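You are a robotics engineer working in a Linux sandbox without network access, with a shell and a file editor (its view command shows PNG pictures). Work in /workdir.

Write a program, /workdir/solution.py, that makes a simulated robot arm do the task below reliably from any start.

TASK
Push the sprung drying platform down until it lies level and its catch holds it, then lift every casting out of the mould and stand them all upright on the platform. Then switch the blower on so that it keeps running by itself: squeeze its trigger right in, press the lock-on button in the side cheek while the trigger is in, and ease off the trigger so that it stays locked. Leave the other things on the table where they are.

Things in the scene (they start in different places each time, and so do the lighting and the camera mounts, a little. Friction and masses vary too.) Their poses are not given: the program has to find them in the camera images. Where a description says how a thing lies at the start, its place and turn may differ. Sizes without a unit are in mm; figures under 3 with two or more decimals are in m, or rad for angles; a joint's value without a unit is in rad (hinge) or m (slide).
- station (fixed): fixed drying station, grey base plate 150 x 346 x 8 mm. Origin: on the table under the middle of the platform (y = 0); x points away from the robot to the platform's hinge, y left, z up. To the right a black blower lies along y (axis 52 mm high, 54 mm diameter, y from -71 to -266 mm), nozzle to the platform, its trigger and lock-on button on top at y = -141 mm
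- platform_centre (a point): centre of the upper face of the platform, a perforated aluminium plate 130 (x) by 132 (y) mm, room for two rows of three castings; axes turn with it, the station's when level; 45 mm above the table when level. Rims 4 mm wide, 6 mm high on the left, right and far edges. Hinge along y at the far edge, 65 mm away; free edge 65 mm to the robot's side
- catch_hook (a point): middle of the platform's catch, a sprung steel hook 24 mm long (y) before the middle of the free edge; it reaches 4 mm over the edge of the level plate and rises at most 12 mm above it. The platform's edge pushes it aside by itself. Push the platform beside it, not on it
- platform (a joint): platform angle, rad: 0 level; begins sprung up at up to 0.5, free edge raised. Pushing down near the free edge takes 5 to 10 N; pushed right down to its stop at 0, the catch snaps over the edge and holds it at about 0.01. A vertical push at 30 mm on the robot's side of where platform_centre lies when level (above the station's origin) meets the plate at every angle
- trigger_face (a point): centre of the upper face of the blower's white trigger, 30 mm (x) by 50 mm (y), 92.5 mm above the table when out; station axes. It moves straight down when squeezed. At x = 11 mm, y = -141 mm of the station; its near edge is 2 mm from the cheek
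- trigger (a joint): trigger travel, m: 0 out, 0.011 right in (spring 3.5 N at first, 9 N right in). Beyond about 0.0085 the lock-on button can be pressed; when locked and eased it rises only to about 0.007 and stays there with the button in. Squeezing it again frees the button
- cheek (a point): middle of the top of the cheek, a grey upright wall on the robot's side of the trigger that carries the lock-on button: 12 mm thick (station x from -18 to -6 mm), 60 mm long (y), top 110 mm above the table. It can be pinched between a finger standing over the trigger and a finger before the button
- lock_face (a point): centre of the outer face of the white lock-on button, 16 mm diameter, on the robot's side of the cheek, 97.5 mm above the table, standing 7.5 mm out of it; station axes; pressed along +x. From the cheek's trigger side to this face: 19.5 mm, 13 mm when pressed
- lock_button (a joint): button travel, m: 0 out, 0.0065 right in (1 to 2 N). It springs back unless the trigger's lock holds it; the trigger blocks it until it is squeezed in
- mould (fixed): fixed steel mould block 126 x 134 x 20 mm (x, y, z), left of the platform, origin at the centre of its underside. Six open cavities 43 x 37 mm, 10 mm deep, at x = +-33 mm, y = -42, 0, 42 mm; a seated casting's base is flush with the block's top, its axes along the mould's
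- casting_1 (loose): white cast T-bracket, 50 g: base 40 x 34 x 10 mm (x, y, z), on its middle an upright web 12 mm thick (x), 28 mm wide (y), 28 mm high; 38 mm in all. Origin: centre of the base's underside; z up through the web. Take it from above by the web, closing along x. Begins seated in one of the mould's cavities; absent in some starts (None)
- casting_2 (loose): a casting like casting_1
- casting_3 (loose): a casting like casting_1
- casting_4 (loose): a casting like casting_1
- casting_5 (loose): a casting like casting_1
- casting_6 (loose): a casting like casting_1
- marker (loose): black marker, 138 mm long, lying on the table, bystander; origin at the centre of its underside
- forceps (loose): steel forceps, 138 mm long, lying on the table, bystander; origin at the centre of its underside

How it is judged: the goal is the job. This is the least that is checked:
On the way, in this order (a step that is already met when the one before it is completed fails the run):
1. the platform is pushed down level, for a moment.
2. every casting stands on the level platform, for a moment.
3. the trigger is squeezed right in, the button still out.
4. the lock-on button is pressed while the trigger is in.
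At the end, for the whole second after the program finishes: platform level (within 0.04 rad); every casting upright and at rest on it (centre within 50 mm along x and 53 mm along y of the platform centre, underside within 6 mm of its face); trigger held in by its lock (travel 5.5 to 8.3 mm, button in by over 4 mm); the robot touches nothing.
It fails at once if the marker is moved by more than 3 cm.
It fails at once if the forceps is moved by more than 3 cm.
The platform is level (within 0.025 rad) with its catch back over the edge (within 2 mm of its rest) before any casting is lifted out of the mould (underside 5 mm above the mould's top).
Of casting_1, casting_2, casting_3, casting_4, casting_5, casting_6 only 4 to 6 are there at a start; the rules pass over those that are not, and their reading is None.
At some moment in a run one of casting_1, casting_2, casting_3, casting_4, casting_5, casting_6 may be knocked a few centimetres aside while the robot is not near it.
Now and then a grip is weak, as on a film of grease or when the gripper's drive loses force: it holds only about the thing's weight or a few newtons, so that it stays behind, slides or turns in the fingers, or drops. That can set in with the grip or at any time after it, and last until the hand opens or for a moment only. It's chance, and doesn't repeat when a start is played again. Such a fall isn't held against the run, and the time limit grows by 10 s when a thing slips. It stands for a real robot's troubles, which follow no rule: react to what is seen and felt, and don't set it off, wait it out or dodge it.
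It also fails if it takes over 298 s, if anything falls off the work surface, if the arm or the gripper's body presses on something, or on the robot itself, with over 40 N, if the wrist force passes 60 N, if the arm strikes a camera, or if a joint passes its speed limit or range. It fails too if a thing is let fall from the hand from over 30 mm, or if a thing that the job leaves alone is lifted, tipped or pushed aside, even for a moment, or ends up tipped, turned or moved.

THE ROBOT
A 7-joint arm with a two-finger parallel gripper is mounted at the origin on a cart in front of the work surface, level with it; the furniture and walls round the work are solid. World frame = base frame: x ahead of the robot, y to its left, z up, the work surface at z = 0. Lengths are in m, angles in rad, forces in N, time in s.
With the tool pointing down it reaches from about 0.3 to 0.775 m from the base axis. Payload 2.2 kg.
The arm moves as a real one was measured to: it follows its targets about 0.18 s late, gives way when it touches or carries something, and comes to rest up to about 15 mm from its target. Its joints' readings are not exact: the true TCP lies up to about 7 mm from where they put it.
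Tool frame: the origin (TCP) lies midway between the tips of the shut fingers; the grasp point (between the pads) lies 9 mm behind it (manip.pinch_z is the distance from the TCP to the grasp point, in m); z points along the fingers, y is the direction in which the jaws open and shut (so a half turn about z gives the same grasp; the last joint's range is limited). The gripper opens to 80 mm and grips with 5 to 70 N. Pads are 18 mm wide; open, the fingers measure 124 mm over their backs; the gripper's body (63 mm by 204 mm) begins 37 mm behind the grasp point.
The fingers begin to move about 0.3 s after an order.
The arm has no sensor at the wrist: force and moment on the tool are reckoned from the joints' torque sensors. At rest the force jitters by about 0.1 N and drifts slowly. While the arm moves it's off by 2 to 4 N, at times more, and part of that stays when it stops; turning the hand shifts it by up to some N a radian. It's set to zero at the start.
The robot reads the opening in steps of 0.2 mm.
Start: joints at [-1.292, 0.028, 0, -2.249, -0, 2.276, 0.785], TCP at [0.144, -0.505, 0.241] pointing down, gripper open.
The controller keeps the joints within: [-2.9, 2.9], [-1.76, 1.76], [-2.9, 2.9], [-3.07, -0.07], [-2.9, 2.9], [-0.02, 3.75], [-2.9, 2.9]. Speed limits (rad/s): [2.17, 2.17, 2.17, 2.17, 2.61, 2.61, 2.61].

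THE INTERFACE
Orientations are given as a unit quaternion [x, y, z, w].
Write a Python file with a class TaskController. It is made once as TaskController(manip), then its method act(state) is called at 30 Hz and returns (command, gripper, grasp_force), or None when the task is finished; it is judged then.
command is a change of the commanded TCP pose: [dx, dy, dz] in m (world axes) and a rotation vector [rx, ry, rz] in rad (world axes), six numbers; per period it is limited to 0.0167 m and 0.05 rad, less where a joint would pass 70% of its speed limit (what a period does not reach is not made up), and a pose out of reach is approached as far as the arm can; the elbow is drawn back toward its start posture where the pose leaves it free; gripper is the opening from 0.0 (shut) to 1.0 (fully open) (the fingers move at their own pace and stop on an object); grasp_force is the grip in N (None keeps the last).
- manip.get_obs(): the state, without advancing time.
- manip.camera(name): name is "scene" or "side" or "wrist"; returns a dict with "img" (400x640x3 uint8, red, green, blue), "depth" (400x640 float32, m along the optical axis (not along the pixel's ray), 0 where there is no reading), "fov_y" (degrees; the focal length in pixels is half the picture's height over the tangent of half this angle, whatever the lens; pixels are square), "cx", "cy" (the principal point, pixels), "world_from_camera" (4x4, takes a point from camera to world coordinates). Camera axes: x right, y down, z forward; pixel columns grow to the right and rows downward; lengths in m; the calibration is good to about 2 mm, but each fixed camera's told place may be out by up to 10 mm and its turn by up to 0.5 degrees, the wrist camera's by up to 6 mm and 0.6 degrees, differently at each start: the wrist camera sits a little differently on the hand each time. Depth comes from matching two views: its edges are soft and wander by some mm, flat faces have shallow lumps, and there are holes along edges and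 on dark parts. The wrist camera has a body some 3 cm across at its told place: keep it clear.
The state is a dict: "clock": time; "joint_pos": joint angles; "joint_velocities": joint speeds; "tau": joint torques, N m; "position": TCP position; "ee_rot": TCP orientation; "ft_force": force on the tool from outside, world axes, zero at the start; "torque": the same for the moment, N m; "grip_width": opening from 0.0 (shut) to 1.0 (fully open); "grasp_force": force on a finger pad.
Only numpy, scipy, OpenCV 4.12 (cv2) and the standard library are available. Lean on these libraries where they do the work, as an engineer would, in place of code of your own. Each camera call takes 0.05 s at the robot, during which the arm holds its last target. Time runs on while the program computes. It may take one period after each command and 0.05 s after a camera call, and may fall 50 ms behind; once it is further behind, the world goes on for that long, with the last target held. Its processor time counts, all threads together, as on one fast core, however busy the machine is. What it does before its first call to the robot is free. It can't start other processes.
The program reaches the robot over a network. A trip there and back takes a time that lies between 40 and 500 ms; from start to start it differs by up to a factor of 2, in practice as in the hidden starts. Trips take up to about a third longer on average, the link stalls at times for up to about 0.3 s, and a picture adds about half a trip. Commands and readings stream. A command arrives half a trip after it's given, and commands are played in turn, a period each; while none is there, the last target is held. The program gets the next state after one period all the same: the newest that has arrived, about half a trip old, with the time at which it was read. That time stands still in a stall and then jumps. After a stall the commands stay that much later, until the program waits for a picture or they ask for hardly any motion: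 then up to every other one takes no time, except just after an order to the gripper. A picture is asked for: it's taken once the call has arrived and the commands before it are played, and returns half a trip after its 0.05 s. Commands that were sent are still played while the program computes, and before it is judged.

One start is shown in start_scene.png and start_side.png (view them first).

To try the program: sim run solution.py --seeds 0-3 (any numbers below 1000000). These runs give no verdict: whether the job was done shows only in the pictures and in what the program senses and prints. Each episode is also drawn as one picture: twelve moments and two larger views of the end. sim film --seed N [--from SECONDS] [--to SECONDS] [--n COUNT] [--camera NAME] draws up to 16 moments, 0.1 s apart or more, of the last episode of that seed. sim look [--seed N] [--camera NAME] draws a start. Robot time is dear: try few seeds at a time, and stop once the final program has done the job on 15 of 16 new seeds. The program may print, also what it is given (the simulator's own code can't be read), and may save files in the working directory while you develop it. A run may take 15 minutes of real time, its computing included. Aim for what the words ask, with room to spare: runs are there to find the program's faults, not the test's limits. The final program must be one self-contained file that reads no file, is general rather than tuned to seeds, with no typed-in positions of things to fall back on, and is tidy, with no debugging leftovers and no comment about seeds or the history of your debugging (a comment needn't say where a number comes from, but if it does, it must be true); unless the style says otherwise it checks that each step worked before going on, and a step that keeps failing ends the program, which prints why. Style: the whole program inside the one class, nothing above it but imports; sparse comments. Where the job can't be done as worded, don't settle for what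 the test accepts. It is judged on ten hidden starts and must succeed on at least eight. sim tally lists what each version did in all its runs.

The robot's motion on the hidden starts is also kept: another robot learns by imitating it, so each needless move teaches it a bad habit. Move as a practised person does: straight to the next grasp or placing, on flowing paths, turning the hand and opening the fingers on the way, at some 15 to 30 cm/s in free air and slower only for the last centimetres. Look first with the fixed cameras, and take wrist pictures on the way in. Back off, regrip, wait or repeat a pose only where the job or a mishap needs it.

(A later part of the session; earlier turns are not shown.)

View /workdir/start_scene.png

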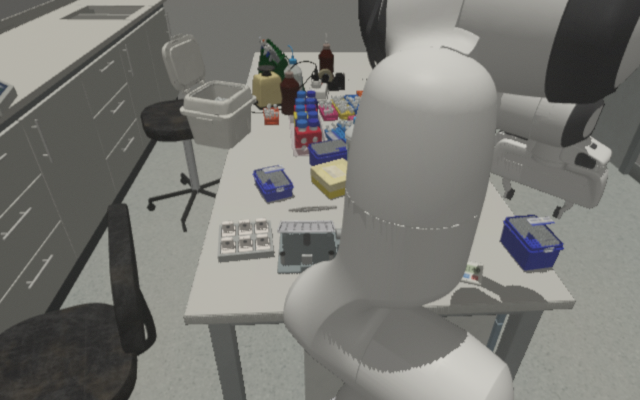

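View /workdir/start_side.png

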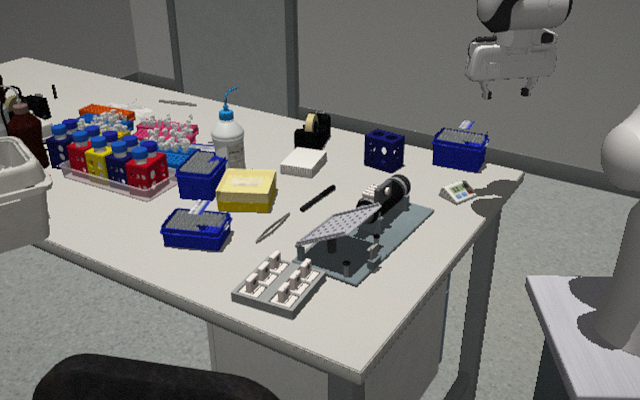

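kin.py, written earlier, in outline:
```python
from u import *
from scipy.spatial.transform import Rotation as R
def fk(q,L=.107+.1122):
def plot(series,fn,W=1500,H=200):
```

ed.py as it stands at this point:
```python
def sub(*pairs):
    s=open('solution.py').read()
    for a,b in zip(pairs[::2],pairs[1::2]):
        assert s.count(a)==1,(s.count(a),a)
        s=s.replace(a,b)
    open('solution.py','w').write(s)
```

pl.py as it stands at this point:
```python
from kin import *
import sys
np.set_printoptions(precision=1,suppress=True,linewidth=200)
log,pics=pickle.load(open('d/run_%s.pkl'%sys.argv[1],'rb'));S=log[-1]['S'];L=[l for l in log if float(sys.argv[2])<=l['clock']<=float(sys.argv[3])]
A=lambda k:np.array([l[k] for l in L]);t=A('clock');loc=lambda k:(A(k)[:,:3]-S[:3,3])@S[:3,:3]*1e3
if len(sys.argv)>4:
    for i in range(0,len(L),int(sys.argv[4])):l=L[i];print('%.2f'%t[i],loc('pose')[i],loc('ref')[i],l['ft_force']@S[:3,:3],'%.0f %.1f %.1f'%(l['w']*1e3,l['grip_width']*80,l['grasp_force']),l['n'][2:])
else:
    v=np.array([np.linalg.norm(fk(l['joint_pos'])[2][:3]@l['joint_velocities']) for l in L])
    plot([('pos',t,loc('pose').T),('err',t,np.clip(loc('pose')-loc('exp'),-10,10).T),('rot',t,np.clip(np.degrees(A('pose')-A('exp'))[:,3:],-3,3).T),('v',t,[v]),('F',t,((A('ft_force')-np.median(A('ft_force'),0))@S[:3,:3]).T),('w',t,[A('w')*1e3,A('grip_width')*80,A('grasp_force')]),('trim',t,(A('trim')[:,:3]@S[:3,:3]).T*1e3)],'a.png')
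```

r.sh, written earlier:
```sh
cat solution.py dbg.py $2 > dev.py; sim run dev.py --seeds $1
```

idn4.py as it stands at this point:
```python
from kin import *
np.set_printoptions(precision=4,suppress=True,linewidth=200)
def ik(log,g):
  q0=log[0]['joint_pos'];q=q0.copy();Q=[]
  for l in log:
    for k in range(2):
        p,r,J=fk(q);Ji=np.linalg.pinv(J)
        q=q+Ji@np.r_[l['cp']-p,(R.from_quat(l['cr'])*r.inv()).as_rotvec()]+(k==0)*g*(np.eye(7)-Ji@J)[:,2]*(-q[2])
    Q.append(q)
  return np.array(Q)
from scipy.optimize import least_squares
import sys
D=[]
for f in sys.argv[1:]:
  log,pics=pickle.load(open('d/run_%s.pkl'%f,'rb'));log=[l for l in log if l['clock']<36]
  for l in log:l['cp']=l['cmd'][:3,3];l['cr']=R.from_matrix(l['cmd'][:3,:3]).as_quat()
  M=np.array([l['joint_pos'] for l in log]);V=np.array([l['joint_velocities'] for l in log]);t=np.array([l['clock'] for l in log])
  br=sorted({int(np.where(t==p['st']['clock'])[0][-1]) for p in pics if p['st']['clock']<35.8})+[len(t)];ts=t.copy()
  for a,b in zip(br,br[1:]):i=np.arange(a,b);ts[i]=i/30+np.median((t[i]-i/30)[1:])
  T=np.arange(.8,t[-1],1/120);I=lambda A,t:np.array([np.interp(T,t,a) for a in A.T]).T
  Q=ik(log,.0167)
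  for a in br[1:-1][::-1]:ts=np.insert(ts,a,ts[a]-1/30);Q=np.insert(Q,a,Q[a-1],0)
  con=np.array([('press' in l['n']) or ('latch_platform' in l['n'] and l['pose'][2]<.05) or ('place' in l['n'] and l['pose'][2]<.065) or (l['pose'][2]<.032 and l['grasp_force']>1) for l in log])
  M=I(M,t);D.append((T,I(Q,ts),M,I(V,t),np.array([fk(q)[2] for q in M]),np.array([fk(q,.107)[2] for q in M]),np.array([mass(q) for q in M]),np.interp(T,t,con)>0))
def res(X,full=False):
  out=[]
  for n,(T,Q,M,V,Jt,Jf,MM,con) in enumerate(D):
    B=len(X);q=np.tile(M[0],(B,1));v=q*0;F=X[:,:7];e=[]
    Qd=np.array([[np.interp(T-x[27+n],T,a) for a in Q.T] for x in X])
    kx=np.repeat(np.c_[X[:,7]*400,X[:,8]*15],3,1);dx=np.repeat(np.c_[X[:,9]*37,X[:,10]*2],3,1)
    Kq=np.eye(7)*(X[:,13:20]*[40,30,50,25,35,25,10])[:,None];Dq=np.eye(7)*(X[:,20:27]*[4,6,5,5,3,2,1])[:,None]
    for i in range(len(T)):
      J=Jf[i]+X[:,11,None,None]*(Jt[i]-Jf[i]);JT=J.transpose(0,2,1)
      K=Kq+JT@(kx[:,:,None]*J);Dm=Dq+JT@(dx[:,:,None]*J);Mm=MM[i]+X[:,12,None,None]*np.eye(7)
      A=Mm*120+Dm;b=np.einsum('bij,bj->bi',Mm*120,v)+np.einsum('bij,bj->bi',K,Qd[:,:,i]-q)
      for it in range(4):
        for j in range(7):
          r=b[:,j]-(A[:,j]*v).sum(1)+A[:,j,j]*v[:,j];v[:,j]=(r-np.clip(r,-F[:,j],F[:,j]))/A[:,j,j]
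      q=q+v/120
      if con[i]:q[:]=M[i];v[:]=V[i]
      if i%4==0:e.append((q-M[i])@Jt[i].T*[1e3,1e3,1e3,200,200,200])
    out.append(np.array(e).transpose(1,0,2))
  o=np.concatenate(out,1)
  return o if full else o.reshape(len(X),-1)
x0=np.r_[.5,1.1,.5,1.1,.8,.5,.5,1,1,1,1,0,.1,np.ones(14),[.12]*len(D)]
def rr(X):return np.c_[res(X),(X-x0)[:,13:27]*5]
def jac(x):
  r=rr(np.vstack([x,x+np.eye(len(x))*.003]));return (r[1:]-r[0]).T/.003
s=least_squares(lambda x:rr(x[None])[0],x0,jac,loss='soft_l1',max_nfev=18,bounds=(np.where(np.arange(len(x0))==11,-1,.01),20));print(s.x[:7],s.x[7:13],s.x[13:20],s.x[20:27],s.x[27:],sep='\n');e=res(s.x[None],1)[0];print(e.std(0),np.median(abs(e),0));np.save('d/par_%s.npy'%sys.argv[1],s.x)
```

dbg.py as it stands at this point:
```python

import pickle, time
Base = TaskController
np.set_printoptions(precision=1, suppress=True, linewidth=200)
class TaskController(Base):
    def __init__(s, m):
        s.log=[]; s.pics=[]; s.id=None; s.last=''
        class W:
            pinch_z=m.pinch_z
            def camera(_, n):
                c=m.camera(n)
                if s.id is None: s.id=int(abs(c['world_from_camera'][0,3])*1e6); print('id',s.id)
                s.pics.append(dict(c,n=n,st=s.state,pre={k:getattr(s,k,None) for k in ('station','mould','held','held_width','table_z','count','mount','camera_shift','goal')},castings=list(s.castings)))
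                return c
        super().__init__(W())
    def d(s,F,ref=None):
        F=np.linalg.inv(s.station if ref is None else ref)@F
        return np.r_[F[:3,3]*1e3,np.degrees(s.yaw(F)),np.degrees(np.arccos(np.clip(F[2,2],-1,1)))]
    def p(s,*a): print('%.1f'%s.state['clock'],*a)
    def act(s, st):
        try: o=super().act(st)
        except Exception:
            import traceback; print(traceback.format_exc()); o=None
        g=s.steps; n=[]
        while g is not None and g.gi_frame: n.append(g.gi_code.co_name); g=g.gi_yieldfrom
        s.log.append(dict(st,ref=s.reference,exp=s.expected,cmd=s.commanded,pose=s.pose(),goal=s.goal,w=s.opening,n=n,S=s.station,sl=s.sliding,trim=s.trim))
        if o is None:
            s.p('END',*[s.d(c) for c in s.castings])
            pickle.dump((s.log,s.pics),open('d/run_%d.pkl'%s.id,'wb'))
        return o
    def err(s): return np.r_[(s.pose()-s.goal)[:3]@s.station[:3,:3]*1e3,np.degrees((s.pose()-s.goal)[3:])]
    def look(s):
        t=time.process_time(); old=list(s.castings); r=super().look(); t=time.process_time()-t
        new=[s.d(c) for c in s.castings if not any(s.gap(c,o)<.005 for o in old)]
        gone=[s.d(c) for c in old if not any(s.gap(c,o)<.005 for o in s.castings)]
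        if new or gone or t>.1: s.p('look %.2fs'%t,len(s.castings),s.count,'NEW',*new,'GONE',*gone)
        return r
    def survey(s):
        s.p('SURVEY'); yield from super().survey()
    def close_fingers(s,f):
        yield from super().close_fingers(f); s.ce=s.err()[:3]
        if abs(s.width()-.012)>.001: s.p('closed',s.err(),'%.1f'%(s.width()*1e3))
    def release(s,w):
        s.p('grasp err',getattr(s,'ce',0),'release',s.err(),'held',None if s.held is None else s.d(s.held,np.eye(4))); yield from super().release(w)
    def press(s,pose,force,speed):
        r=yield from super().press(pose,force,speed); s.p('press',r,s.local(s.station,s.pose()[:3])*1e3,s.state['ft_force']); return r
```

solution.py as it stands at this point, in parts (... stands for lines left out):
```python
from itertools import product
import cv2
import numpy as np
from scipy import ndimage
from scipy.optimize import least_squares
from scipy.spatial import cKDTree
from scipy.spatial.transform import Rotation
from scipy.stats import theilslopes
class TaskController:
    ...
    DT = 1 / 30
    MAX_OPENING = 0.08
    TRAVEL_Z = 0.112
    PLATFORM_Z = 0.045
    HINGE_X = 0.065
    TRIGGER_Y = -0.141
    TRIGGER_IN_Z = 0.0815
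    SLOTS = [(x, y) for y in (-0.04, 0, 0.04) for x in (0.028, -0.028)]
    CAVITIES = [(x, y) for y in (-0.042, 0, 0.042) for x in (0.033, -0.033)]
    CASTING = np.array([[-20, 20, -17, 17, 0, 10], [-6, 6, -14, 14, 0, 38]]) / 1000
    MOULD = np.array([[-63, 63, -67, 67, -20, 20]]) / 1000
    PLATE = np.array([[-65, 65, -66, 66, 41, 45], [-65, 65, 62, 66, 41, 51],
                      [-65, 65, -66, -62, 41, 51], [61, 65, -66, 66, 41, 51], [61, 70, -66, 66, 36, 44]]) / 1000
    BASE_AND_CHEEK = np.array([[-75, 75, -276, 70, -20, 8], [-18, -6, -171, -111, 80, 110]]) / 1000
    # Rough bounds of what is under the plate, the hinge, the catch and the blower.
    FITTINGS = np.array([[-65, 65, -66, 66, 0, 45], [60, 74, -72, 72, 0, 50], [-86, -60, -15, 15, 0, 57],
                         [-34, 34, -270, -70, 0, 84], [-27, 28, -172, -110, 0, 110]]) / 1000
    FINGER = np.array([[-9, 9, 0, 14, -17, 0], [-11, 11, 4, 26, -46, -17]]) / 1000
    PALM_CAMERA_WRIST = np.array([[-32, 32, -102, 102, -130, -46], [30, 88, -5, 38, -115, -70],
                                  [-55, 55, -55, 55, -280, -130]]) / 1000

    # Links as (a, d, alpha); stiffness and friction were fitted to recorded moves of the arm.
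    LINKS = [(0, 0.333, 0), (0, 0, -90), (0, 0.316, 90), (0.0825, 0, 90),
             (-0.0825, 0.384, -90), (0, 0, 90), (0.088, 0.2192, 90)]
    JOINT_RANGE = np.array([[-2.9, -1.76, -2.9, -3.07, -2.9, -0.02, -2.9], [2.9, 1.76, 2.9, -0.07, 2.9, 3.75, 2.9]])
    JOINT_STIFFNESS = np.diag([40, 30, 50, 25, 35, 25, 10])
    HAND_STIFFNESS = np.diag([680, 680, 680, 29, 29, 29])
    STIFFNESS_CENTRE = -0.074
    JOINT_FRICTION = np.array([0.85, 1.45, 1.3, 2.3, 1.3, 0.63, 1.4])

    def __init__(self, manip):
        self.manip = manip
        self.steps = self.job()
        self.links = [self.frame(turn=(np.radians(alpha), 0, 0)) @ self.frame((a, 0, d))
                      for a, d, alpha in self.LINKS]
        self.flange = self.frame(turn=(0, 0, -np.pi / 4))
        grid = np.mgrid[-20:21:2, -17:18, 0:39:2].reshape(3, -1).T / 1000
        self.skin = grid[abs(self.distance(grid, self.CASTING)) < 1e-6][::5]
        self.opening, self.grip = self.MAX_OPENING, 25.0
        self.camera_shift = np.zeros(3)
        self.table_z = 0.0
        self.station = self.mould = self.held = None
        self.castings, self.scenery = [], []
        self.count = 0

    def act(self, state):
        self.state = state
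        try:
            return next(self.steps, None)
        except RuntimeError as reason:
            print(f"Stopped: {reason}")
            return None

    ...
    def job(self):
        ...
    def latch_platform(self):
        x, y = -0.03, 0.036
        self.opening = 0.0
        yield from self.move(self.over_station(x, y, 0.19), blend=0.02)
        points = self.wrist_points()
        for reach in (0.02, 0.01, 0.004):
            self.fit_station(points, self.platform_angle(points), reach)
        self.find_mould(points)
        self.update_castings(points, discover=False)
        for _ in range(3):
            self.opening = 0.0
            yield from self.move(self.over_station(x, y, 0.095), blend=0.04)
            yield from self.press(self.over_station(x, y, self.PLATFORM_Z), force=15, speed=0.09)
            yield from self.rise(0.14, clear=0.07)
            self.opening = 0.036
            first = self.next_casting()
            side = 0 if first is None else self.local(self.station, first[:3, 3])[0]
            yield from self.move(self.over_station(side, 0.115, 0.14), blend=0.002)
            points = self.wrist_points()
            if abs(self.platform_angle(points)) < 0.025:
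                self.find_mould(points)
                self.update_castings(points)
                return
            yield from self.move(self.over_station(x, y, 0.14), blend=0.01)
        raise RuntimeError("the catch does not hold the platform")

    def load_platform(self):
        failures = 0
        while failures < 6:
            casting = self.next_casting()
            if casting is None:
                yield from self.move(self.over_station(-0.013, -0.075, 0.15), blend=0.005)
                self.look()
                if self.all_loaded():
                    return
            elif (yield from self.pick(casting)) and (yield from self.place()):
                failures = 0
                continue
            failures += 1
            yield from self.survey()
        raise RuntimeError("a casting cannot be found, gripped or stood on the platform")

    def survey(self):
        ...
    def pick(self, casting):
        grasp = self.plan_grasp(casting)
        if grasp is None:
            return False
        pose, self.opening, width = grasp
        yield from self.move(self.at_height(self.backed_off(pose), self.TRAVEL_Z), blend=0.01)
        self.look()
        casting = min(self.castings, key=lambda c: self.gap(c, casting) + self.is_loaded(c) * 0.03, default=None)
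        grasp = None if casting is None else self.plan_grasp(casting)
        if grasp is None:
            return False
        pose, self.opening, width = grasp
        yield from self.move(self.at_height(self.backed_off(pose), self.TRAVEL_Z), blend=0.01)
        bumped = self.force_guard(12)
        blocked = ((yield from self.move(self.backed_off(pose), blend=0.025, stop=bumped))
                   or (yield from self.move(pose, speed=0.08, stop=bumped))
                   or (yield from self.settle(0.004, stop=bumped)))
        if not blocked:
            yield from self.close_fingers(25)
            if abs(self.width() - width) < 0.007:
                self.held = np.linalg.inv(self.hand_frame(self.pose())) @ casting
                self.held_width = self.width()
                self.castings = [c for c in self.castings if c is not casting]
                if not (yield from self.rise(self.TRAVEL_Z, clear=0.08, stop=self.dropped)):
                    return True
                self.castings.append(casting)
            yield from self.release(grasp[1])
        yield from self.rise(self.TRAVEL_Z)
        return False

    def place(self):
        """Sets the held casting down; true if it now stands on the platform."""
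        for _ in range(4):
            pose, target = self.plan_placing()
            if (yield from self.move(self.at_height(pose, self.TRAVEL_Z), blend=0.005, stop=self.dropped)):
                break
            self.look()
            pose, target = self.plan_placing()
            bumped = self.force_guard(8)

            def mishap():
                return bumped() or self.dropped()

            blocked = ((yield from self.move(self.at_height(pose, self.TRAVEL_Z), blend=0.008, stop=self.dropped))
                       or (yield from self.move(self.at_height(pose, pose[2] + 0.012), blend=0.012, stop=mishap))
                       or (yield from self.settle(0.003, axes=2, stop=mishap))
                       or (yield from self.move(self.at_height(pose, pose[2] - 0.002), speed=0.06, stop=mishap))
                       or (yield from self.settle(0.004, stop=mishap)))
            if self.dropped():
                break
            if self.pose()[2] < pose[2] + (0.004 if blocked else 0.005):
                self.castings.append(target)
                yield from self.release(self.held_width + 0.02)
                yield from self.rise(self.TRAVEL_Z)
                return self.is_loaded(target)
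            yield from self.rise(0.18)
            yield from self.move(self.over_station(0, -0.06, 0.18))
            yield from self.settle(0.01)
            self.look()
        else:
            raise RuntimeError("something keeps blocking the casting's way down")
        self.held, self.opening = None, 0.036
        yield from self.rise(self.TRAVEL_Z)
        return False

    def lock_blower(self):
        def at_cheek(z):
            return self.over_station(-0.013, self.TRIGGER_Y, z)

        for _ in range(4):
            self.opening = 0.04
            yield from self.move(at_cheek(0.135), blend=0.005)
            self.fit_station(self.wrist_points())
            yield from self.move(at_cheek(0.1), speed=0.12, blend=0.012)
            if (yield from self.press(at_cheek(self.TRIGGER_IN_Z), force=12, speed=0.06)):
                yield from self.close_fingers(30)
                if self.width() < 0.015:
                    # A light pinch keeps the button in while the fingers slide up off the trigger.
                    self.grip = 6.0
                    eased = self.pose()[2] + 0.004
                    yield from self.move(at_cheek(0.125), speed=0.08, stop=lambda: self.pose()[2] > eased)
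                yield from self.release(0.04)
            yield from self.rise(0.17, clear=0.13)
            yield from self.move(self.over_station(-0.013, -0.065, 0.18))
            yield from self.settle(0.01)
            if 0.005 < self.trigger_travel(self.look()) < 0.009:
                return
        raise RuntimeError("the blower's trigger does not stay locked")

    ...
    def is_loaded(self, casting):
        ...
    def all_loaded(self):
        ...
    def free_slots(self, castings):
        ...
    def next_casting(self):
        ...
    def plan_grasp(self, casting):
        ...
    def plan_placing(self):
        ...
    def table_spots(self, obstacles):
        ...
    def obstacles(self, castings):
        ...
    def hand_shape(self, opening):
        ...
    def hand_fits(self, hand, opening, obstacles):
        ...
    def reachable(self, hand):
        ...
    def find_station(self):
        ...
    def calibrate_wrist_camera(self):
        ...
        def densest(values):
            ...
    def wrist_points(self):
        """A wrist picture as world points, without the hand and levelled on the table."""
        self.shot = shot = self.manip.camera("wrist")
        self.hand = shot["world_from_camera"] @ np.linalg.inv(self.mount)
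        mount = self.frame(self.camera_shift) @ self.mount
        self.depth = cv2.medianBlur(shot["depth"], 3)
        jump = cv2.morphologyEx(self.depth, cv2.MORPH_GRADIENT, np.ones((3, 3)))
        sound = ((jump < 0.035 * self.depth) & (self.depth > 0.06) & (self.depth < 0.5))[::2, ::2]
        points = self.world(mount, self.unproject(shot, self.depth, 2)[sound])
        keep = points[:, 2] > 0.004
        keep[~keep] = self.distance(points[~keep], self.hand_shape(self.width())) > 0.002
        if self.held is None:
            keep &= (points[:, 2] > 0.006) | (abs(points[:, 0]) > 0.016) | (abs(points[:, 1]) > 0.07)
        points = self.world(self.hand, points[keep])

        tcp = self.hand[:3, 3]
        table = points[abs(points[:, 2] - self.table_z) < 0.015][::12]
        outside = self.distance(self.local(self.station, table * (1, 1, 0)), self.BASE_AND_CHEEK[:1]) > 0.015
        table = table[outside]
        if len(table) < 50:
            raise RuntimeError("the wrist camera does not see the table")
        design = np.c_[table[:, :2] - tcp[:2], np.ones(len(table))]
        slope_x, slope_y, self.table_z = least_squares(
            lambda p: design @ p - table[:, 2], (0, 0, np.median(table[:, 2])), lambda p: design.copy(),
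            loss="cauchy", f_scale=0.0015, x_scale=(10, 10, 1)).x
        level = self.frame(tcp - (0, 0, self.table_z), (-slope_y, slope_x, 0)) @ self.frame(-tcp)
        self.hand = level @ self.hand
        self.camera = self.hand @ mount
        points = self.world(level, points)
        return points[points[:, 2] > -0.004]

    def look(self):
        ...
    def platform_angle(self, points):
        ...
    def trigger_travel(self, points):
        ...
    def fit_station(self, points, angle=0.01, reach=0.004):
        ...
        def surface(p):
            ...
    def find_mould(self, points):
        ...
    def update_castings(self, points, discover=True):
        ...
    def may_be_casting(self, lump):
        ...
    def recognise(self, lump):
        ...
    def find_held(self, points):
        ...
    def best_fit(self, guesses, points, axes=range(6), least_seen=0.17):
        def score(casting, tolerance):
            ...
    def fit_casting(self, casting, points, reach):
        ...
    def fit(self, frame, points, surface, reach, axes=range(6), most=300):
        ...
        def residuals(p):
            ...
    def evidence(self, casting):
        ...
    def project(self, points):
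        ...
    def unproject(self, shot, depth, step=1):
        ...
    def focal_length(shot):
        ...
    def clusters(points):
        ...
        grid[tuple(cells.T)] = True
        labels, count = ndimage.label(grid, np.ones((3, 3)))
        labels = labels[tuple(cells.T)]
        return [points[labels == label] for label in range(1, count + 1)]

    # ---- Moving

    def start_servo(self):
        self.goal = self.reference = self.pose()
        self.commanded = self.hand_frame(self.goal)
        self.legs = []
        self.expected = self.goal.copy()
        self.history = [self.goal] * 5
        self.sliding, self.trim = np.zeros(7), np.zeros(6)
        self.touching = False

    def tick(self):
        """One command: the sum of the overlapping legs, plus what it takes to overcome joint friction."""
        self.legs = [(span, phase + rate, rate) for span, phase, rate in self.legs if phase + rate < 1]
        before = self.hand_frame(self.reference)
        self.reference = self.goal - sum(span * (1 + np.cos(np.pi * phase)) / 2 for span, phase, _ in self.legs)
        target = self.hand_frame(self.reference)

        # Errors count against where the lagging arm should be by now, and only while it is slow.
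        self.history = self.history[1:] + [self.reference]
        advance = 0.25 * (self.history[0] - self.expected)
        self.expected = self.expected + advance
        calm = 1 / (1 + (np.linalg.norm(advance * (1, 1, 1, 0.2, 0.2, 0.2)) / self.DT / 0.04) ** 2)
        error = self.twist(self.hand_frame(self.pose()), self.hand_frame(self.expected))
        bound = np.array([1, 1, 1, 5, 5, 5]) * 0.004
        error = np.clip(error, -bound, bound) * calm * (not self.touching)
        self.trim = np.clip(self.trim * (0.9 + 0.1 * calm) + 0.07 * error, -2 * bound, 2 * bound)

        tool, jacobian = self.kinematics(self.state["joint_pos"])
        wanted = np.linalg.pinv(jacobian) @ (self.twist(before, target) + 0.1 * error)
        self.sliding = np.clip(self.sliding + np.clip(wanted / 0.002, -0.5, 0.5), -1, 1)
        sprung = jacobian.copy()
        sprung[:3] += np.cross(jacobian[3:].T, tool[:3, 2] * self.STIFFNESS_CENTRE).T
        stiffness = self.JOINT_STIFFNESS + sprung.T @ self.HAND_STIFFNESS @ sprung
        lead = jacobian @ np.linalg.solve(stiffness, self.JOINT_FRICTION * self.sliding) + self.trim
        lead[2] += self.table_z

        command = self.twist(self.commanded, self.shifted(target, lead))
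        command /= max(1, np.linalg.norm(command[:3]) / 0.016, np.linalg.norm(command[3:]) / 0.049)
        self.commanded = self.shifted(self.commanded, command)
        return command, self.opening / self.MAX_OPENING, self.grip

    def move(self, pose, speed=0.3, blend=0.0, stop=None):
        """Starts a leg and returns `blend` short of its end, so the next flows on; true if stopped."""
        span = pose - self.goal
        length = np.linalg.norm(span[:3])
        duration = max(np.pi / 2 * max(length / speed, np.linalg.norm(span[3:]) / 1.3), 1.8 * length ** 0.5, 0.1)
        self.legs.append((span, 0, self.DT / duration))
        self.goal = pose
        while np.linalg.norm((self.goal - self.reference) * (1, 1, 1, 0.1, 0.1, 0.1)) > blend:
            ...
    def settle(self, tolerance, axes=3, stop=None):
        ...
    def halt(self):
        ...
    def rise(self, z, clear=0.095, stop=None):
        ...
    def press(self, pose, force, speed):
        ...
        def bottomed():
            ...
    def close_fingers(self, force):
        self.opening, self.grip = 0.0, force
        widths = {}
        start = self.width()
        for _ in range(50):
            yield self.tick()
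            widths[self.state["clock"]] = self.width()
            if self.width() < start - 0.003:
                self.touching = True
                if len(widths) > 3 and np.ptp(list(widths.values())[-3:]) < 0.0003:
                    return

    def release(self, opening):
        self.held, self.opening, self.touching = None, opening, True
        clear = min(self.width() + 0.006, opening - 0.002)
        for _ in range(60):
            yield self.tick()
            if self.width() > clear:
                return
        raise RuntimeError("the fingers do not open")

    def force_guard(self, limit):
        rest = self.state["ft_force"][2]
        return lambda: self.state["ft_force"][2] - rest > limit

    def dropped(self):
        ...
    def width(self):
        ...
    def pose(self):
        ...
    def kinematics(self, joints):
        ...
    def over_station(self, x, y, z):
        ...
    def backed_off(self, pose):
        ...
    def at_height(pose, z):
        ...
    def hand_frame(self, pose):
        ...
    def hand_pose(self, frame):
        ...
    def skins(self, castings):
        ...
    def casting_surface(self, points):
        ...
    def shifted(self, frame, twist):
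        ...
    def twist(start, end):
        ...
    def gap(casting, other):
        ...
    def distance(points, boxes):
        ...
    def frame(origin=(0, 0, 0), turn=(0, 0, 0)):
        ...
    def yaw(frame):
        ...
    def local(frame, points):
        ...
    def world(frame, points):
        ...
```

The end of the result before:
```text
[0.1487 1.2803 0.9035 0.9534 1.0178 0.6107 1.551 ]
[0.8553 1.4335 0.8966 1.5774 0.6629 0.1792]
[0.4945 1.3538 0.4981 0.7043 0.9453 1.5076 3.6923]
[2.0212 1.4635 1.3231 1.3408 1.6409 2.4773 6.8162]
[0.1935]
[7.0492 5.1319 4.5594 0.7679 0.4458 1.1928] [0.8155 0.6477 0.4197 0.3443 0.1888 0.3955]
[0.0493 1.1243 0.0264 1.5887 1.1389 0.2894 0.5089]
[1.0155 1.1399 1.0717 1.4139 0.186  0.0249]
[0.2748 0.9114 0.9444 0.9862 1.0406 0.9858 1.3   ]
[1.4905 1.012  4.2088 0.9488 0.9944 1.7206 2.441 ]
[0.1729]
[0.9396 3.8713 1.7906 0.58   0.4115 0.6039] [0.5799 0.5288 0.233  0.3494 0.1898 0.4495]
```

```bash
cd /workdir; export OMP_NUM_THREADS=1; sed -i 's/(X-x0)\[:,13:27\]\*5/np.repeat((X-x0)[:,np.r_[7:12,13:20]],100,1)*5,np.repeat((X-x0)[:,20:27],10,1)/; s/x0=np.r_\[.5,1.1,.5/x0=np.r_[.3,1.1,.3/; s/\[.12\]/[.17]/' idn4.py; python3 idn4.py 490714 > i1 & python3 idn4.py 508408 > i2; wait; cat i1 i2
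python3 - <<'E'
from kin import *
np.set_printoptions(precision=2,suppress=True,linewidth=200)
log,_=pickle.load(open('d/run_508408.pkl','rb'));q=log[300]['joint_pos'];print(q);print(mass(q))
E
```

```text
[0.521  1.1781 0.6629 1.1084 0.9323 0.352  0.5312]
[0.9596 1.0073 1.0054 1.0339 0.1221 0.0607]
[0.9611 1.028  0.9623 0.9934 0.9913 0.9863 1.0533]
[2.4476 1.2094 2.0359 1.5921 1.8403 1.5344 2.0724]
[0.2019]
[7.0967 5.3478 4.586  0.7859 0.4231 1.3101] [1.0045 0.5475 0.3339 0.6584 0.186  0.6492]
[0.028  1.1373 0.0489 1.571  1.0234 0.2696 0.3853]
[0.9983 0.9238 1.0188 1.0885 0.0981 0.0311]
[0.9498 1.0074 0.9926 1.0042 1.005  0.9718 1.0031]
[2.891  1.1271 2.8044 0.9367 0.9776 1.5642 1.9302]
[0.1762]
[0.9309 3.9081 1.7901 0.6794 0.4196 0.608 ] [0.6792 0.5428 0.2005 0.3525 0.1929 0.5827]
[-0.4   0.39  0.05 -2.09 -0.02  2.49 -0.66]
[[ 1.84 -0.01  1.58 -0.03 -0.08  0.   -0.01]
 [-0.01  2.15 -0.05 -1.04 -0.02 -0.17 -0.  ]
 [ 1.58 -0.05  1.43 -0.01 -0.07  0.   -0.01]
 [-0.03 -1.04 -0.01  1.04  0.03  0.17  0.  ]
 [-0.08 -0.02 -0.07  0.03  0.04  0.    0.  ]
 [ 0.   -0.17  0.    0.17  0.    0.05  0.  ]
 [-0.01 -0.   -0.01  0.    0.    0.    0.01]]
```

```bash
cd /workdir; export OMP_NUM_THREADS=1; python3 - <<'E'
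from ed import sub
s=open('solution.py').read()
a=s.index("    def start_servo");b=s.index("        command = self.twist(self.commanded")
s=s[:a]+'''    def start_servo(self):
        self.goal = self.reference = self.pose()
        self.commanded = self.hand_frame(self.goal)
        self.legs = []
        self.course = [self.goal] * 7
        self.sliding, self.trim = np.zeros(7), np.zeros(6)
        self.touching = False

    def extend_course(self):
        """The course trails the reference about as the arm would by itself, but without overshoot."""
        before, now = self.course[-2:]
        self.course = self.course[1:] + [now + 0.49 * (now - before) + 0.09 * (self.reference - now)]

    def tick(self):
        """One command: the course of the overlapping legs, led by what the arm's springs must pull."""
        self.legs = [(span, phase + rate, rate) for span, phase, rate in self.legs if phase + rate < 1]
        self.reference = self.goal - sum(span * (1 + np.cos(np.pi * phase)) / 2 for span, phase, _ in self.legs)
        self.extend_course()
        before, target, after = map(self.hand_frame, self.course[-3:])
        velocity = self.twist(before, after) / (2 * self.DT)
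        acceleration = (self.twist(target, after) - self.twist(before, target)) / self.DT ** 2

        # Readings come late, so they are compared with the course of then, and only while it is slow.
        pace = np.linalg.norm((self.course[1] - self.course[0]) * (1, 1, 1, 0.2, 0.2, 0.2)) / self.DT
        calm = 1 / (1 + (pace / 0.03) ** 2)
        bound = np.array([1, 1, 1, 5, 5, 5]) * 0.004
        error = self.twist(self.hand_frame(self.pose()), self.hand_frame(self.course[0]))
        error = np.clip(error, -bound, bound) * calm * (not self.touching)
        self.trim = np.clip(self.trim * (0.9 + 0.1 * calm) + 0.07 * error, -2 * bound, 2 * bound)

        tool, jacobian = self.kinematics(self.state["joint_pos"])
        inverse = np.linalg.pinv(jacobian)
        wanted = inverse @ (velocity * self.DT + 0.05 * error)
        self.sliding = np.clip(self.sliding + np.clip(wanted / 0.0015, -0.6, 0.6), -1, 1)
        flange = jacobian.copy()
        flange[:3] -= np.cross(jacobian[3:].T, tool[:3, 2] * self.FLANGE_TO_TCP).T
        stiffness, damping, inertia = (np.diag(joints) + flange.T @ np.diag(np.repeat(hand, 3)) @ flange
                                       for joints, hand in (self.STIFFNESS, self.DAMPING, self.INERTIA))
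        torque = inertia @ inverse @ acceleration + damping @ inverse @ velocity + self.FRICTION * self.sliding
        lead = jacobian @ np.linalg.solve(stiffness, torque) + self.trim
        lead[2] += self.table_z

'''+s[b:]
a=s.index("    JOINT_STIFFNESS");b=s.index("\n    def __init__")
s=s[:a]+'''    FLANGE_TO_TCP = 0.1
    # Fitted to recorded moves of the arm: per joint, then along and about the flange's axes.
    STIFFNESS = (40, 30, 50, 25, 35, 25, 10), (400, 15)
    DAMPING = (8, 7, 9, 6, 4, 3, 2), (37, 2)
    INERTIA = (0.3, 0.4, 0.2, 0.15, 0.03, 0.03, 0.05), (4, 0)
    FRICTION = np.array([0.3, 1.15, 0.35, 1.3, 0.95, 0.35, 0.45])
'''+s[b:]
s=s.replace("# Links as (a, d, alpha); stiffness and friction were fitted to recorded moves of the arm.","# Links as (a, d, alpha).")
open('solution.py','w').write(s)
sub('''        self.hand = shot["world_from_camera"] @''','''        # The arm goes on towards its last target while the picture is fetched.
        for _ in range(5):
            self.extend_course()
        self.hand = shot["world_from_camera"] @''',
"self.over_station(-0.013, self.TRIGGER_Y, z)","self.over_station(-0.0155, self.TRIGGER_Y, z)",
"""            self.opening = 0.04
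""","""            self.opening = 0.032
""",
"""close_fingers(30)
                if self.width() < 0.015:""","""close_fingers(20)
                button_face = self.local(self.station, self.pose()[:3])[0] - self.width() / 2
                if self.width() < 0.015 or button_face > -0.022:""",
"release(0.04)","release(0.032)")
E
sed -i 's/exp=s.expected/exp=s.course[0]/' dbg.py; sh r.sh 2-3; python3 pl.py 514594 0 23
```

View /workdir/a.png

```text
seed 2: ran (43.97 s, 0.32 s of it while the program computed)
  peaks (forces smoothed over 0.04 s; joint_speed as a share of its limit): {'wrist_N': 23.31, 'joint_speed': 0.37}
  printed:
    id 514594
    5.0 press True [-31.1  38.4  45.4] [-11.8   7.1  17.9]
    6.2 look 0.03s 5 5 NEW [-14.5 199.    9.9  -6.7   0. ] GONE
    10.4 grasp err [ 0.7  1.4 -0.5] release [-0.2  1.   3.8 -0.   0.1 -0.4] held [ -0.6  -0.5  14.1  89.6 179.7]
    16.2 grasp err [ 1.   1.1 -0.1] release [-0.4  0.9  3.4  0.   0.1 -0.5] held [ -2.5  -0.9  14.4  89.9 179.5]
    22.5 grasp err [-0.   1.1 -1.6] release [-0.2  1.2  3.7 -0.1  0.1 -0.4] held [ -1.1   0.2  13.3  89.8 179.7]
    29.1 grasp err [-0.5  0.2 -2.2] release [ 0.4  1.6  3.2 -0.1  0.1 -0.4] held [ -1.1   0.5  12.1  89.8 179.4]
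    35.6 grasp err [0.5 2.1 0.4] release [ 0.9  1.3  2.8 -0.   0.1 -0.2] held [ -0.9  -0.3  15.   89.7 179.9]
    39.4 press True [ -15.4 -139.3   82.5] [-8.8  3.7 14.2]
    40.1 closed [ 6.5  1.7 18.3 -0.9 -1.  -0.5] 17.7
    40.9 grasp err [ 6.5  1.7 18.3] release [  3.6   1.5 -22.8  -0.5  -0.6  -0.3] held None
    Done: 5 castings on the platform, blower locked on
    42.4 END [-25.2 -39.   45.8  -0.9   0. ] [ 29.4 -40.3  45.4  -1.3   0. ] [-27.    1.4  45.9  -1.4   0. ] [29.   1.2 45.4 -0.5  0. ] [30.4 41.6 45.4 -1.7  0. ]
seed 3: ran (43.97 s, 0.5 s of it while the program computed)
  peaks (forces smoothed over 0.04 s; joint_speed as a share of its limit): {'wrist_N': 24.96, 'joint_speed': 0.28}
  printed:
    id 490239
    5.1 press True [-30.8  37.6  45.5] [-12.2   2.1  14.4]
    10.8 grasp err [ 0.6  1.2 -0.6] release [ 0.6  1.8  3.4 -0.2  0.2 -0.2] held [ -0.2  -0.6  14.3  90.  179.8]
    17.2 grasp err [ 0.7  1.3 -0.6] release [-0.5 -0.7  3.9 -0.1  0.  -0. ] held [ -1.5  -0.6  14.   89.9 179.7]
    23.7 grasp err [ 0.9  1.4 -0.7] release [ 1.2 -0.2  3.3 -0.1  0.3 -0.1] held [  0.2  -0.8  13.9  89.8 179.8]
    29.8 grasp err [ 0.8  1.4 -0.5] release [ 0.5  1.6  3.1 -0.1  0.2 -0.5] held [ -0.9  -0.7  17.6  89.9 178.6]
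    35.8 grasp err [ 0.8  1.2 -0.3] release [ 0.3  2.1  3.1 -0.1  0.1 -0.3] held [  0.9  -0.7  14.5  89.9 179.8]
    39.3 press True [ -15.6 -139.3   82.4] [-8.7  3.  14. ]
    40.8 grasp err [ 4.   1.7 19.1] release [  3.9   1.8 -19.7  -0.4  -0.6  -0.5] held None
    42.3 look 0.04s 5 5 NEW [-33.8  45.9  45.9  -0.6   0. ] GONE [-23.9  42.3  45.7  -0.2   0. ]
    Stopped: the wrist camera does not see the trigger
    42.3 END [-25.  -37.4  45.7   0.2   0. ] [ 28.5 -40.6  45.4   0.4   0. ] [-24.7   1.3  45.8   0.1   0. ] [29.6  1.8 45.3 -0.8  0. ] [-33.8  45.9  45.9  -0.6   0. ]
seed 2 drawn, picture: /workdir/pics/film_15_2.png
seed 3 drawn, picture: /workdir/pics/film_15_3.png
2 run
```

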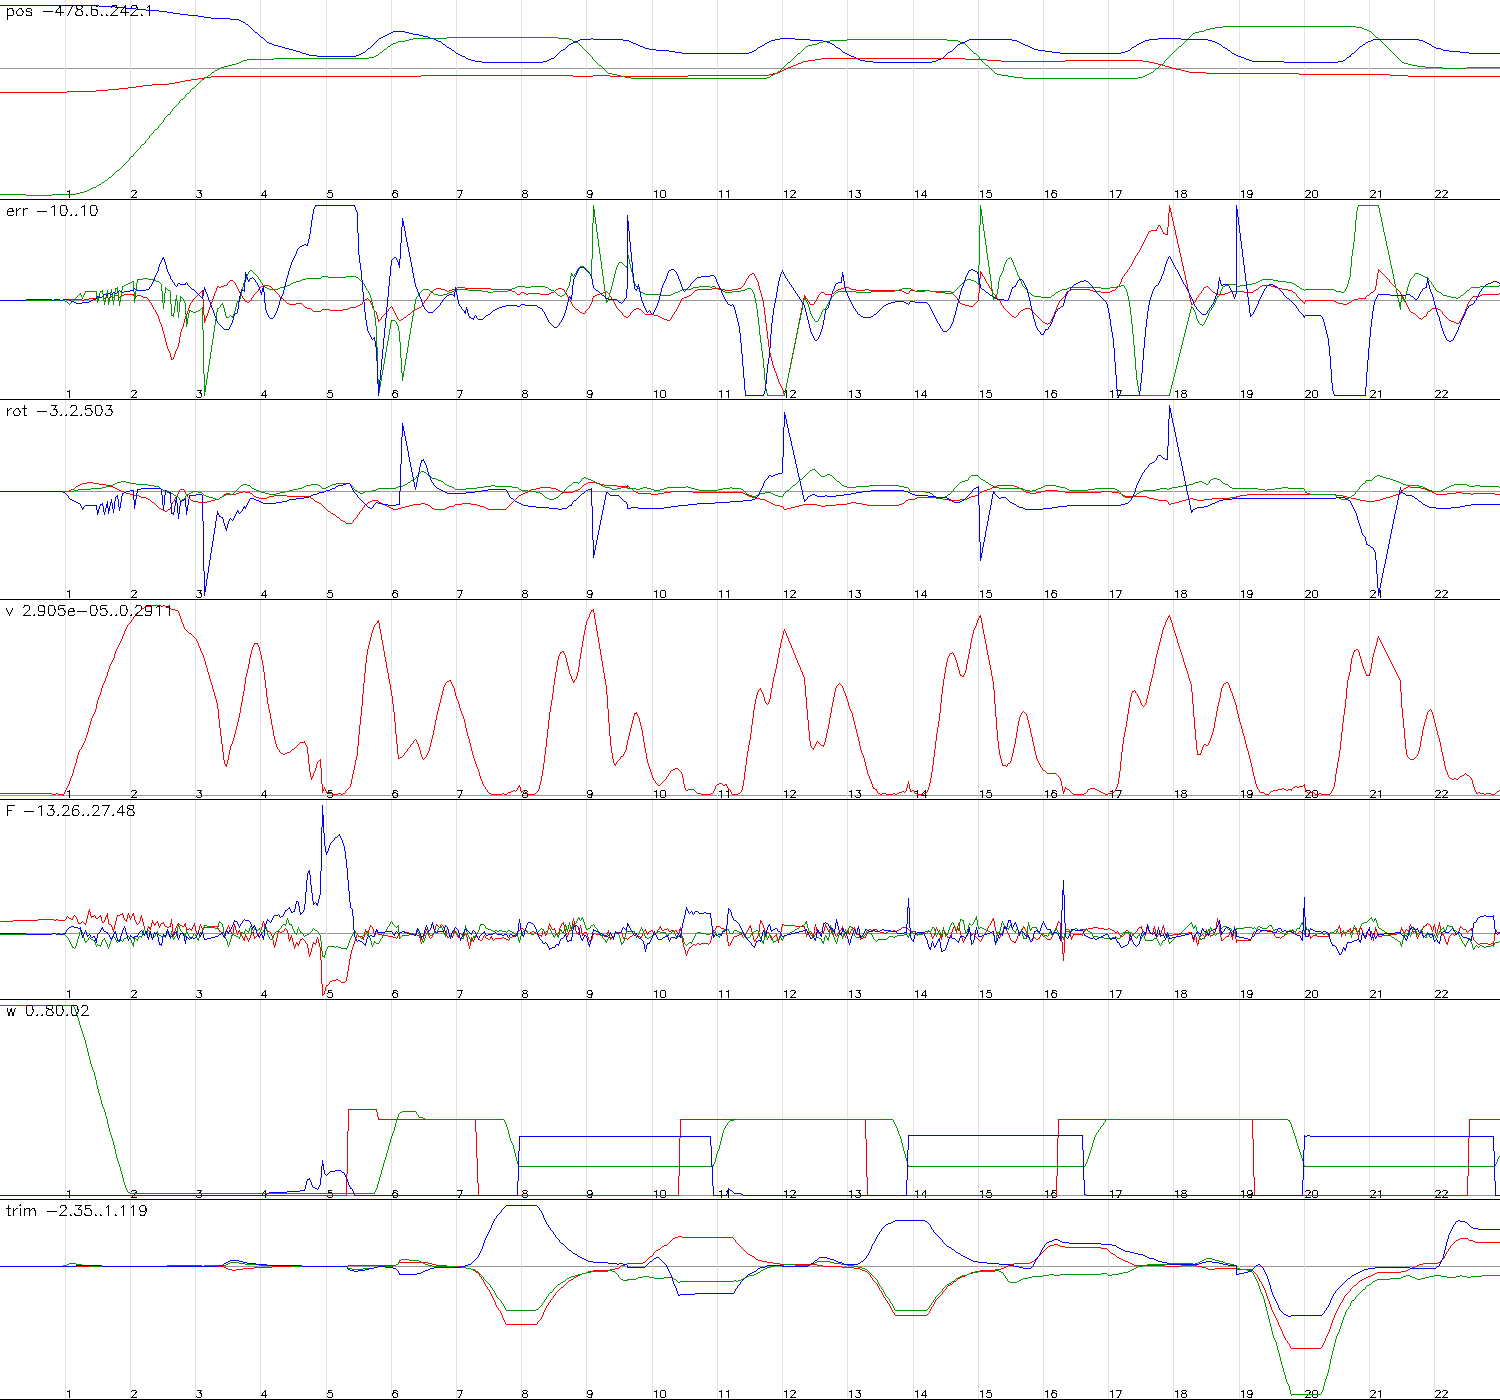

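```bash
cd /workdir; export OMP_NUM_THREADS=1; python3 - <<'E'
from ed import sub
sub("""            yield from self.rise(0.17, clear=0.13)
            yield from self.move(self.over_station(-0.013, -0.065, 0.18))
""","""            yield from self.rise(0.18, clear=0.135)
            # From here the camera sees the platform, and the trigger between the fingers.
            yield from self.move(self.over_station(0.022, -0.06, 0.18))
""",
"self.over_station(-0.013, -0.075, 0.15), blend=0.005","self.over_station(-0.005, -0.06, 0.155), blend=0.002",
"""        while failures < 6:
""","""        for _ in range(24):
""",
"""            yield from self.survey()
""","""            if failures > 5:
                break
            yield from self.settle(0.02)
            self.look()
            if failures > 1 or len(self.castings) < self.count or any(c[2, 2] < 0.7 for c in self.castings):
                yield from self.survey()
""",
"""                   or (yield from self.move(pose, speed=0.08, stop=bumped))
                   or (yield from self.settle(0.004, stop=bumped)))
""","""                   or (yield from self.move(pose, speed=0.08, stop=bumped))
                   or (yield from self.settle(0.018, stop=bumped)))
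""",
"""            yield from self.close_fingers(25)
            if abs(self.width() - width) < 0.007:""","""            # The hand arrives before the fingers begin to move.
            yield from self.close_fingers(25)
            if abs(self.width() - width) < 0.007 and self.pose()[2] < pose[2] + 0.008:""",
"""                self.castings.append(casting)
            yield from self.release(grasp[1])
""","""            yield from self.release(grasp[1])
""",
"clear = min(self.width() + 0.006, opening - 0.002)","clear = min(self.width() + 0.001, opening - 0.002)",
"""                if len(widths) > 3 and np.ptp(list(widths.values())[-3:]) < 0.0003:
""","""                readings = 2 if self.state["grasp_force"] > force / 2 else 4
                if np.ptp(list(widths.values())[-readings:]) < 0.0005:
""",
"""        rest = self.state["ft_force"][2]
        return lambda: self.state["ft_force"][2] - rest > limit""","""        rest = np.median(self.forces)
        return lambda: min(self.forces[-2:]) - rest > limit""",
"""        self.state = state
""","""        self.state = state
        self.forces = self.forces[-14:] + [state["ft_force"][2]]
""",
"self.castings, self.scenery = [], []","self.castings, self.scenery, self.forces = [], [], []",
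"""            self.opening = 0.036
            first""","""            self.opening = 0.032
            first""","None, 0.036","None, 0.032")
E
cat > inj.py <<'E'

Dbg = TaskController
class TaskController(Dbg):
    """Fault injection: drops in mid carry, and placings that end up off their slot."""
    n=0; drop=None; spoof=0; off=None
    def place(s):
        if s.n==0: s.rng=np.random.default_rng(s.id)
        s.n+=1; s.drop=None; s.off=None
        if s.n in (2,5): s.drop=s.rng.integers(0,16); s.p('INJECT drop',s.drop)
        if s.n==3: s.off=s.station[:3,:3]@[0,s.rng.uniform(.01,.028),0]; s.p('INJECT knock',np.linalg.norm(s.off))
        return (yield from super().place())
    def plan_placing(s):
        t=time.process_time(); pose,spot=super().plan_placing(); t=time.process_time()-t
        if t>.1 or np.linalg.norm(pose[3:5])>.1: s.p('plan place %.2fs'%t,s.d(spot),np.degrees(pose[3:]))
        if s.off is not None: pose[:3]+=s.off
        return pose,spot
    def plan_grasp(s,c):
        t=time.process_time(); g=super().plan_grasp(c); t=time.process_time()-t
        if g is None or t>.1 or np.linalg.norm(g[0][3:5])>.1: s.p('plan grasp %.2fs'%t,s.d(c),g and (np.degrees(g[0][3:]),g[1]))
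        return g
    def act(s,st):
        if s.spoof and s.held is None: s.spoof=0
        if s.spoof and st['grip_width']>.2: st=dict(st,grip_width=0.05)
        o=super().act(st)
        if s.drop is not None:
            s.drop-=1
            if s.drop<0: s.drop=None; s.spoof=1
        return (o[0],.3,o[2]) if o and s.spoof else o
E
sh r.sh 4-6 inj.py | cut -c1-260
```

```text
seed 4: ran (65.58 s, 0.68 s of it while the program computed)
  peaks (forces smoothed over 0.04 s; joint_speed as a share of its limit): {'wrist_N': 24.86, 'joint_speed': 0.54}
  printed:
    id 497241
    5.4 press True [-31.6  37.9  45.3] [-0.9  6.1 19.3]
    10.8 grasp err [ 1.1  0.9 -0.3] release [ 0.4  0.2  3.5 -0.1  0.1 -0.3] held [  0.1  -1.   14.5  89.8 179.6]
    14.1 INJECT drop 6
    14.8 look 0.10s 6 6 NEW [29.4 34.6 50.3 -8.9 14.7] GONE
    15.1 look 0.09s 6 6 NEW [27.7 34.6 45.2 -9.6  0.7] GONE [30.2 34.2 50.3 -9.  14.7]
    15.1 plan grasp 0.03s [27.7 34.6 45.2 -9.6  0.7] (array([-24.6,  31.6,  39. ]), 0.032)
    16.0 plan grasp 0.04s [26.9 35.5 45.3 -8.6  0. ] (array([-25.6,  30.7,  39.8]), 0.032)
    17.7 INJECT knock 0.013578304848693717
    17.7 plan place 0.02s [28. 40. 45. -0.  0.] [-30.   26.5  48. ]
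    17.9 plan place 0.02s [28. 40. 45.  0.  0.] [-29.8  26.1  48.1]
    21.0 plan place 0.01s [ 28. -40.  45.   0.   0.] [-29.8  26.1  48.2]
    21.9 plan place 0.00s [ 28. -40.  45.   0.   0.] [-29.8  26.2  48.1]
    22.9 grasp err [ 0.8  1.5 -0.9] release [ 0.2  2.9  2.4 -0.  -0.1 -0.3] held [ 14.9  -0.8  10.5  89.5 140.3]
    28.6 grasp err [0.7 1.7 0.1] release [ 0.2  2.   3.4  0.   0.1 -0.5] held [ -0.3  -0.4  15.2  89.8 180. ]
    32.0 INJECT drop 14
    33.0 look 0.13s 6 6 NEW [  22.3   16.1   48.5 -162.6   11.1] GONE
    33.0 plan grasp 0.00s [  22.3   16.1   48.5 -162.6   11.1] (array([10.1, -4.6, 65.6]), 0.032)
    33.5 look 0.10s 6 6 NEW GONE
    38.4 look 0.09s 5 6 NEW [  26.4  -24.9   45.3 -179.1    0.1] GONE [ 30.3 -35.1  45.2   0.6   0. ]
    40.6 grasp err [ 1.4  1.6 -1.6] release [ 0.8  1.5  3.2 -0.1  0.2 -0. ] held [ -0.7  -1.9  12.7 -90.2 176. ]
    44.9 grasp err [ 1.   1.1 -0.4] release [-1.8  1.5  2.7 -0.   0.2 -0.4] held [ -1.2  -1.   14.6 -90.4 179.9]
    51.4 grasp err [ 0.8  1.2 -0.8] release [-0.3  2.1  3.1 -0.1  0.2 -0.3] held [  1.   -0.8  14.   89.8 179.8]
    57.3 grasp err [0.9 1.2 0.6] release [-0.4  1.   2.9 -0.2  0.3 -0.3] held [  0.2  -0.8  15.1  89.8 179.7]
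    61.1 press True [ -15.5 -139.1   82.2] [ 0.9  5.4 13.7]
    61.7 closed [ 5.3  1.9 19.  -0.7 -0.7 -0.5] 16.5
    62.5 grasp err [ 5.3  1.9 19. ] release [  2.8   1.8 -20.3  -0.4  -0.4  -0.5] held None
    Done: 6 castings on the platform, blower locked on
    64.0 END [-24.8 -40.   45.8  -1.    0. ] [-25.5   5.   45.8  -1.    0. ] [-25.1  41.8  45.7  -0.9   0. ] [ 28.5 -38.   45.3   1.6   0. ] [28.9  3.5 45.3 -1.   0. ] [30.1 41.  45.3  0.4  0. ]
seed 5: ran (43.76 s, 2.49 s of it while the program computed)
  peaks (forces smoothed over 0.04 s; joint_speed as a share of its limit): {'wrist_N': 22.6, 'joint_speed': 0.29}
  printed:
    id 517164
    5.4 press True [-31.3  38.2  45.6] [-6.9 -1.3 16.8]
    10.7 grasp err [ 1.3  1.  -0.5] release [ 0.8  0.6  3.2 -0.2  0.2 -0.2] held [  0.1  -1.2  14.3  90.  179.6]
    14.1 INJECT drop 4
    14.5 look 0.03s 4 4 NEW [-16.3 100.8   9.8  -8.9   0. ] GONE
    17.1 INJECT knock 0.026567675454246494
    19.2 grasp err [ 1.1  1.1 -0.6] release [ 0.4  0.2  3.3 -0.3  0.2 -0.3] held [  0.2  -1.   14.3  90.  179.7]
    23.5 look 0.08s 4 4 NEW [ 29.4 -13.   45.3  -1.4   1. ] GONE
    24.9 grasp err [ 1.2  1.3 -0.2] release [ 1.2  2.   2.5 -0.2  0.2 -0.3] held [  1.   -1.1  14.6  89.8 179.6]
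    28.3 INJECT drop 13
    28.8 look 0.03s 5 5 NEW [-12.3 143.    9.9  -6.    0. ] GONE
    33.0 grasp err [1.6 1.8 0.2] release [-0.7  1.7  2.8 -0.3  0.3 -0.3] held [ -1.1  -1.5  14.7  89.9 179.6]
    34.2 look 0.04s 4 5 NEW GONE [ 27.8 -40.1  45.   -0.2   0. ]
    34.6 SURVEY
    37.2 look 0.09s 5 5 NEW [178.3 -14.5  36.   34.8  85.3] GONE
    37.2 plan grasp 0.31s [178.3 -14.5  36.   34.8  85.3] None
    37.2 SURVEY
    39.2 plan grasp 0.32s [179.3 -13.2  35.9  34.5  85.7] None
    39.2 SURVEY
    40.0 plan grasp 0.34s [181.2 -10.7  35.9  34.7  86.1] None
    40.0 SURVEY
    40.9 plan grasp 0.34s [181.6  -9.7  35.6  35.5  85.5] None
    40.9 SURVEY
    41.7 plan grasp 0.39s [181.7  -9.3  35.6  34.5  85.9] None
    Stopped: a casting cannot be found, gripped or stood on the platform
    41.7 END [-26.3 -39.2  45.9  -0.7   0. ] [ 28.4 -13.1  45.3   1.3   0. ] [-26.1   1.8  45.8  -1.    0. ] [-27.1  42.   45.9   0.6   0. ] [181.7  -9.3  35.6  34.5  85.9]
seed 6: ran (58.73 s, 0.68 s of it while the program computed)
  peaks (forces smoothed over 0.04 s; joint_speed as a share of its limit): {'wrist_N': 22.93, 'joint_speed': 0.47}
  printed:
    id 491921
    5.1 press True [-30.6  38.3  45.4] [-16.2  -2.   17.6]
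    7.9 closed [ 0.9  1.5 -0.2 -0.4  0.2  0. ] 13.1
    10.2 grasp err [ 0.9  1.5 -0.2] release [ 0.5  2.   3.1 -0.4  0.4 -0.1] held [  1.1  -0.5  14.6  90.  179.6]
    14.0 INJECT drop 2
    14.6 look 0.09s 5 5 NEW [  48.9   89.6   19.9 -166.8    0.6] GONE
    17.9 INJECT knock 0.017671048913781736
    23.0 grasp err [1.5 1.9 0.7] release [-1.2  1.   2.9  0.3  0.2  0.3] held [ -3.1  -1.9  15.4 -90.4 179.3]
    29.7 look 0.04s 3 5 NEW GONE [ 29.1 -36.9  45.3  -0.2   0. ]
    31.3 grasp err [ 0.7  1.8 -0.3] release [ 0.3  0.1  4.  -0.3  0.2 -0.2] held [ -0.8  -0.7  14.5  89.9 179.7]
    33.0 look 0.08s 5 5 NEW [10.5  4.9 46.   4.7  2.1] GONE
    35.1 INJECT drop 8
    36.1 look 0.14s 5 5 NEW [ -28.6  -21.6   45.9 -179.3    0.1] [ 12.3  87.3  20.3 175.7  12. ] GONE [-28.3 -39.9  45.    0.6   0. ]
    36.1 plan grasp 0.01s [ 9.2  5.2 45.6  3.8  0. ] (array([-8.4,  5.4, 57.1]), 0.032)
    36.6 plan grasp 0.01s [ 9.2  5.  45.6  2.9  0. ] (array([-8.3,  5.6, 56.2]), 0.032)
    38.2 plan place 0.00s [28.  0. 45. -0.  0.] [-8.  6. 53.]
    38.4 plan place 0.00s [28.  0. 45.  0.  0.] [-7.5  5.6 53.1]
    40.1 grasp err [ 1.4  0.9 -0.8] release [ 1.1  2.9  2.5 -0.1 -0.  -0.2] held [  4.4  -1.4  19.7  89.7 170.6]
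    40.8 plan grasp 0.01s [ 11.6  87.2  20.2 177.   12.2] (array([ 9.2, -7.9, 50.4]), 0.032)
    41.2 plan grasp 0.01s [ 12.3  87.4  20.3 178.4  11.9] (array([ 8.9, -7.9, 51.7]), 0.032)
    44.8 grasp err [ 0.7  2.  -0.4] release [ 0.8  1.2  3.1 -0.   0.1 -0.2] held [ -1.8  -0.7  14.5 -90.3 179.7]
    50.8 grasp err [3.  1.7 6.6] release [ 0.4  0.9  3.3 -0.2  0.2 -0.2] held [ -3.   -3.1  21.   89.9 179.3]
    54.2 press True [ -16.3 -139.1   82.5] [-12.3   1.   13.3]
    54.8 closed [ 6.   1.9 19.  -0.8 -0.9 -0.4] 16.7
    55.5 grasp err [ 6.   1.9 19. ] release [  3.5   2.1 -20.   -0.5  -0.5  -0.2] held None
    Done: 5 castings on the platform, blower locked on
    57.1 END [ 32.1 -40.4  45.4  -2.2   0. ] [-29.2 -22.3  45.9 180.    0. ] [30.8  6.9 45.4 -1.2  0. ] [31.5 41.5 45.4  0.4  0. ] [-23.4  40.8  45.8  -1.    0. ]
seed 4 drawn, picture: /workdir/pics/film_18_4.png
seed 5 drawn, picture: /workdir/pics/film_18_5.png
seed 6 drawn, picture: /workdir/pics/film_18_6.png
3 run
```

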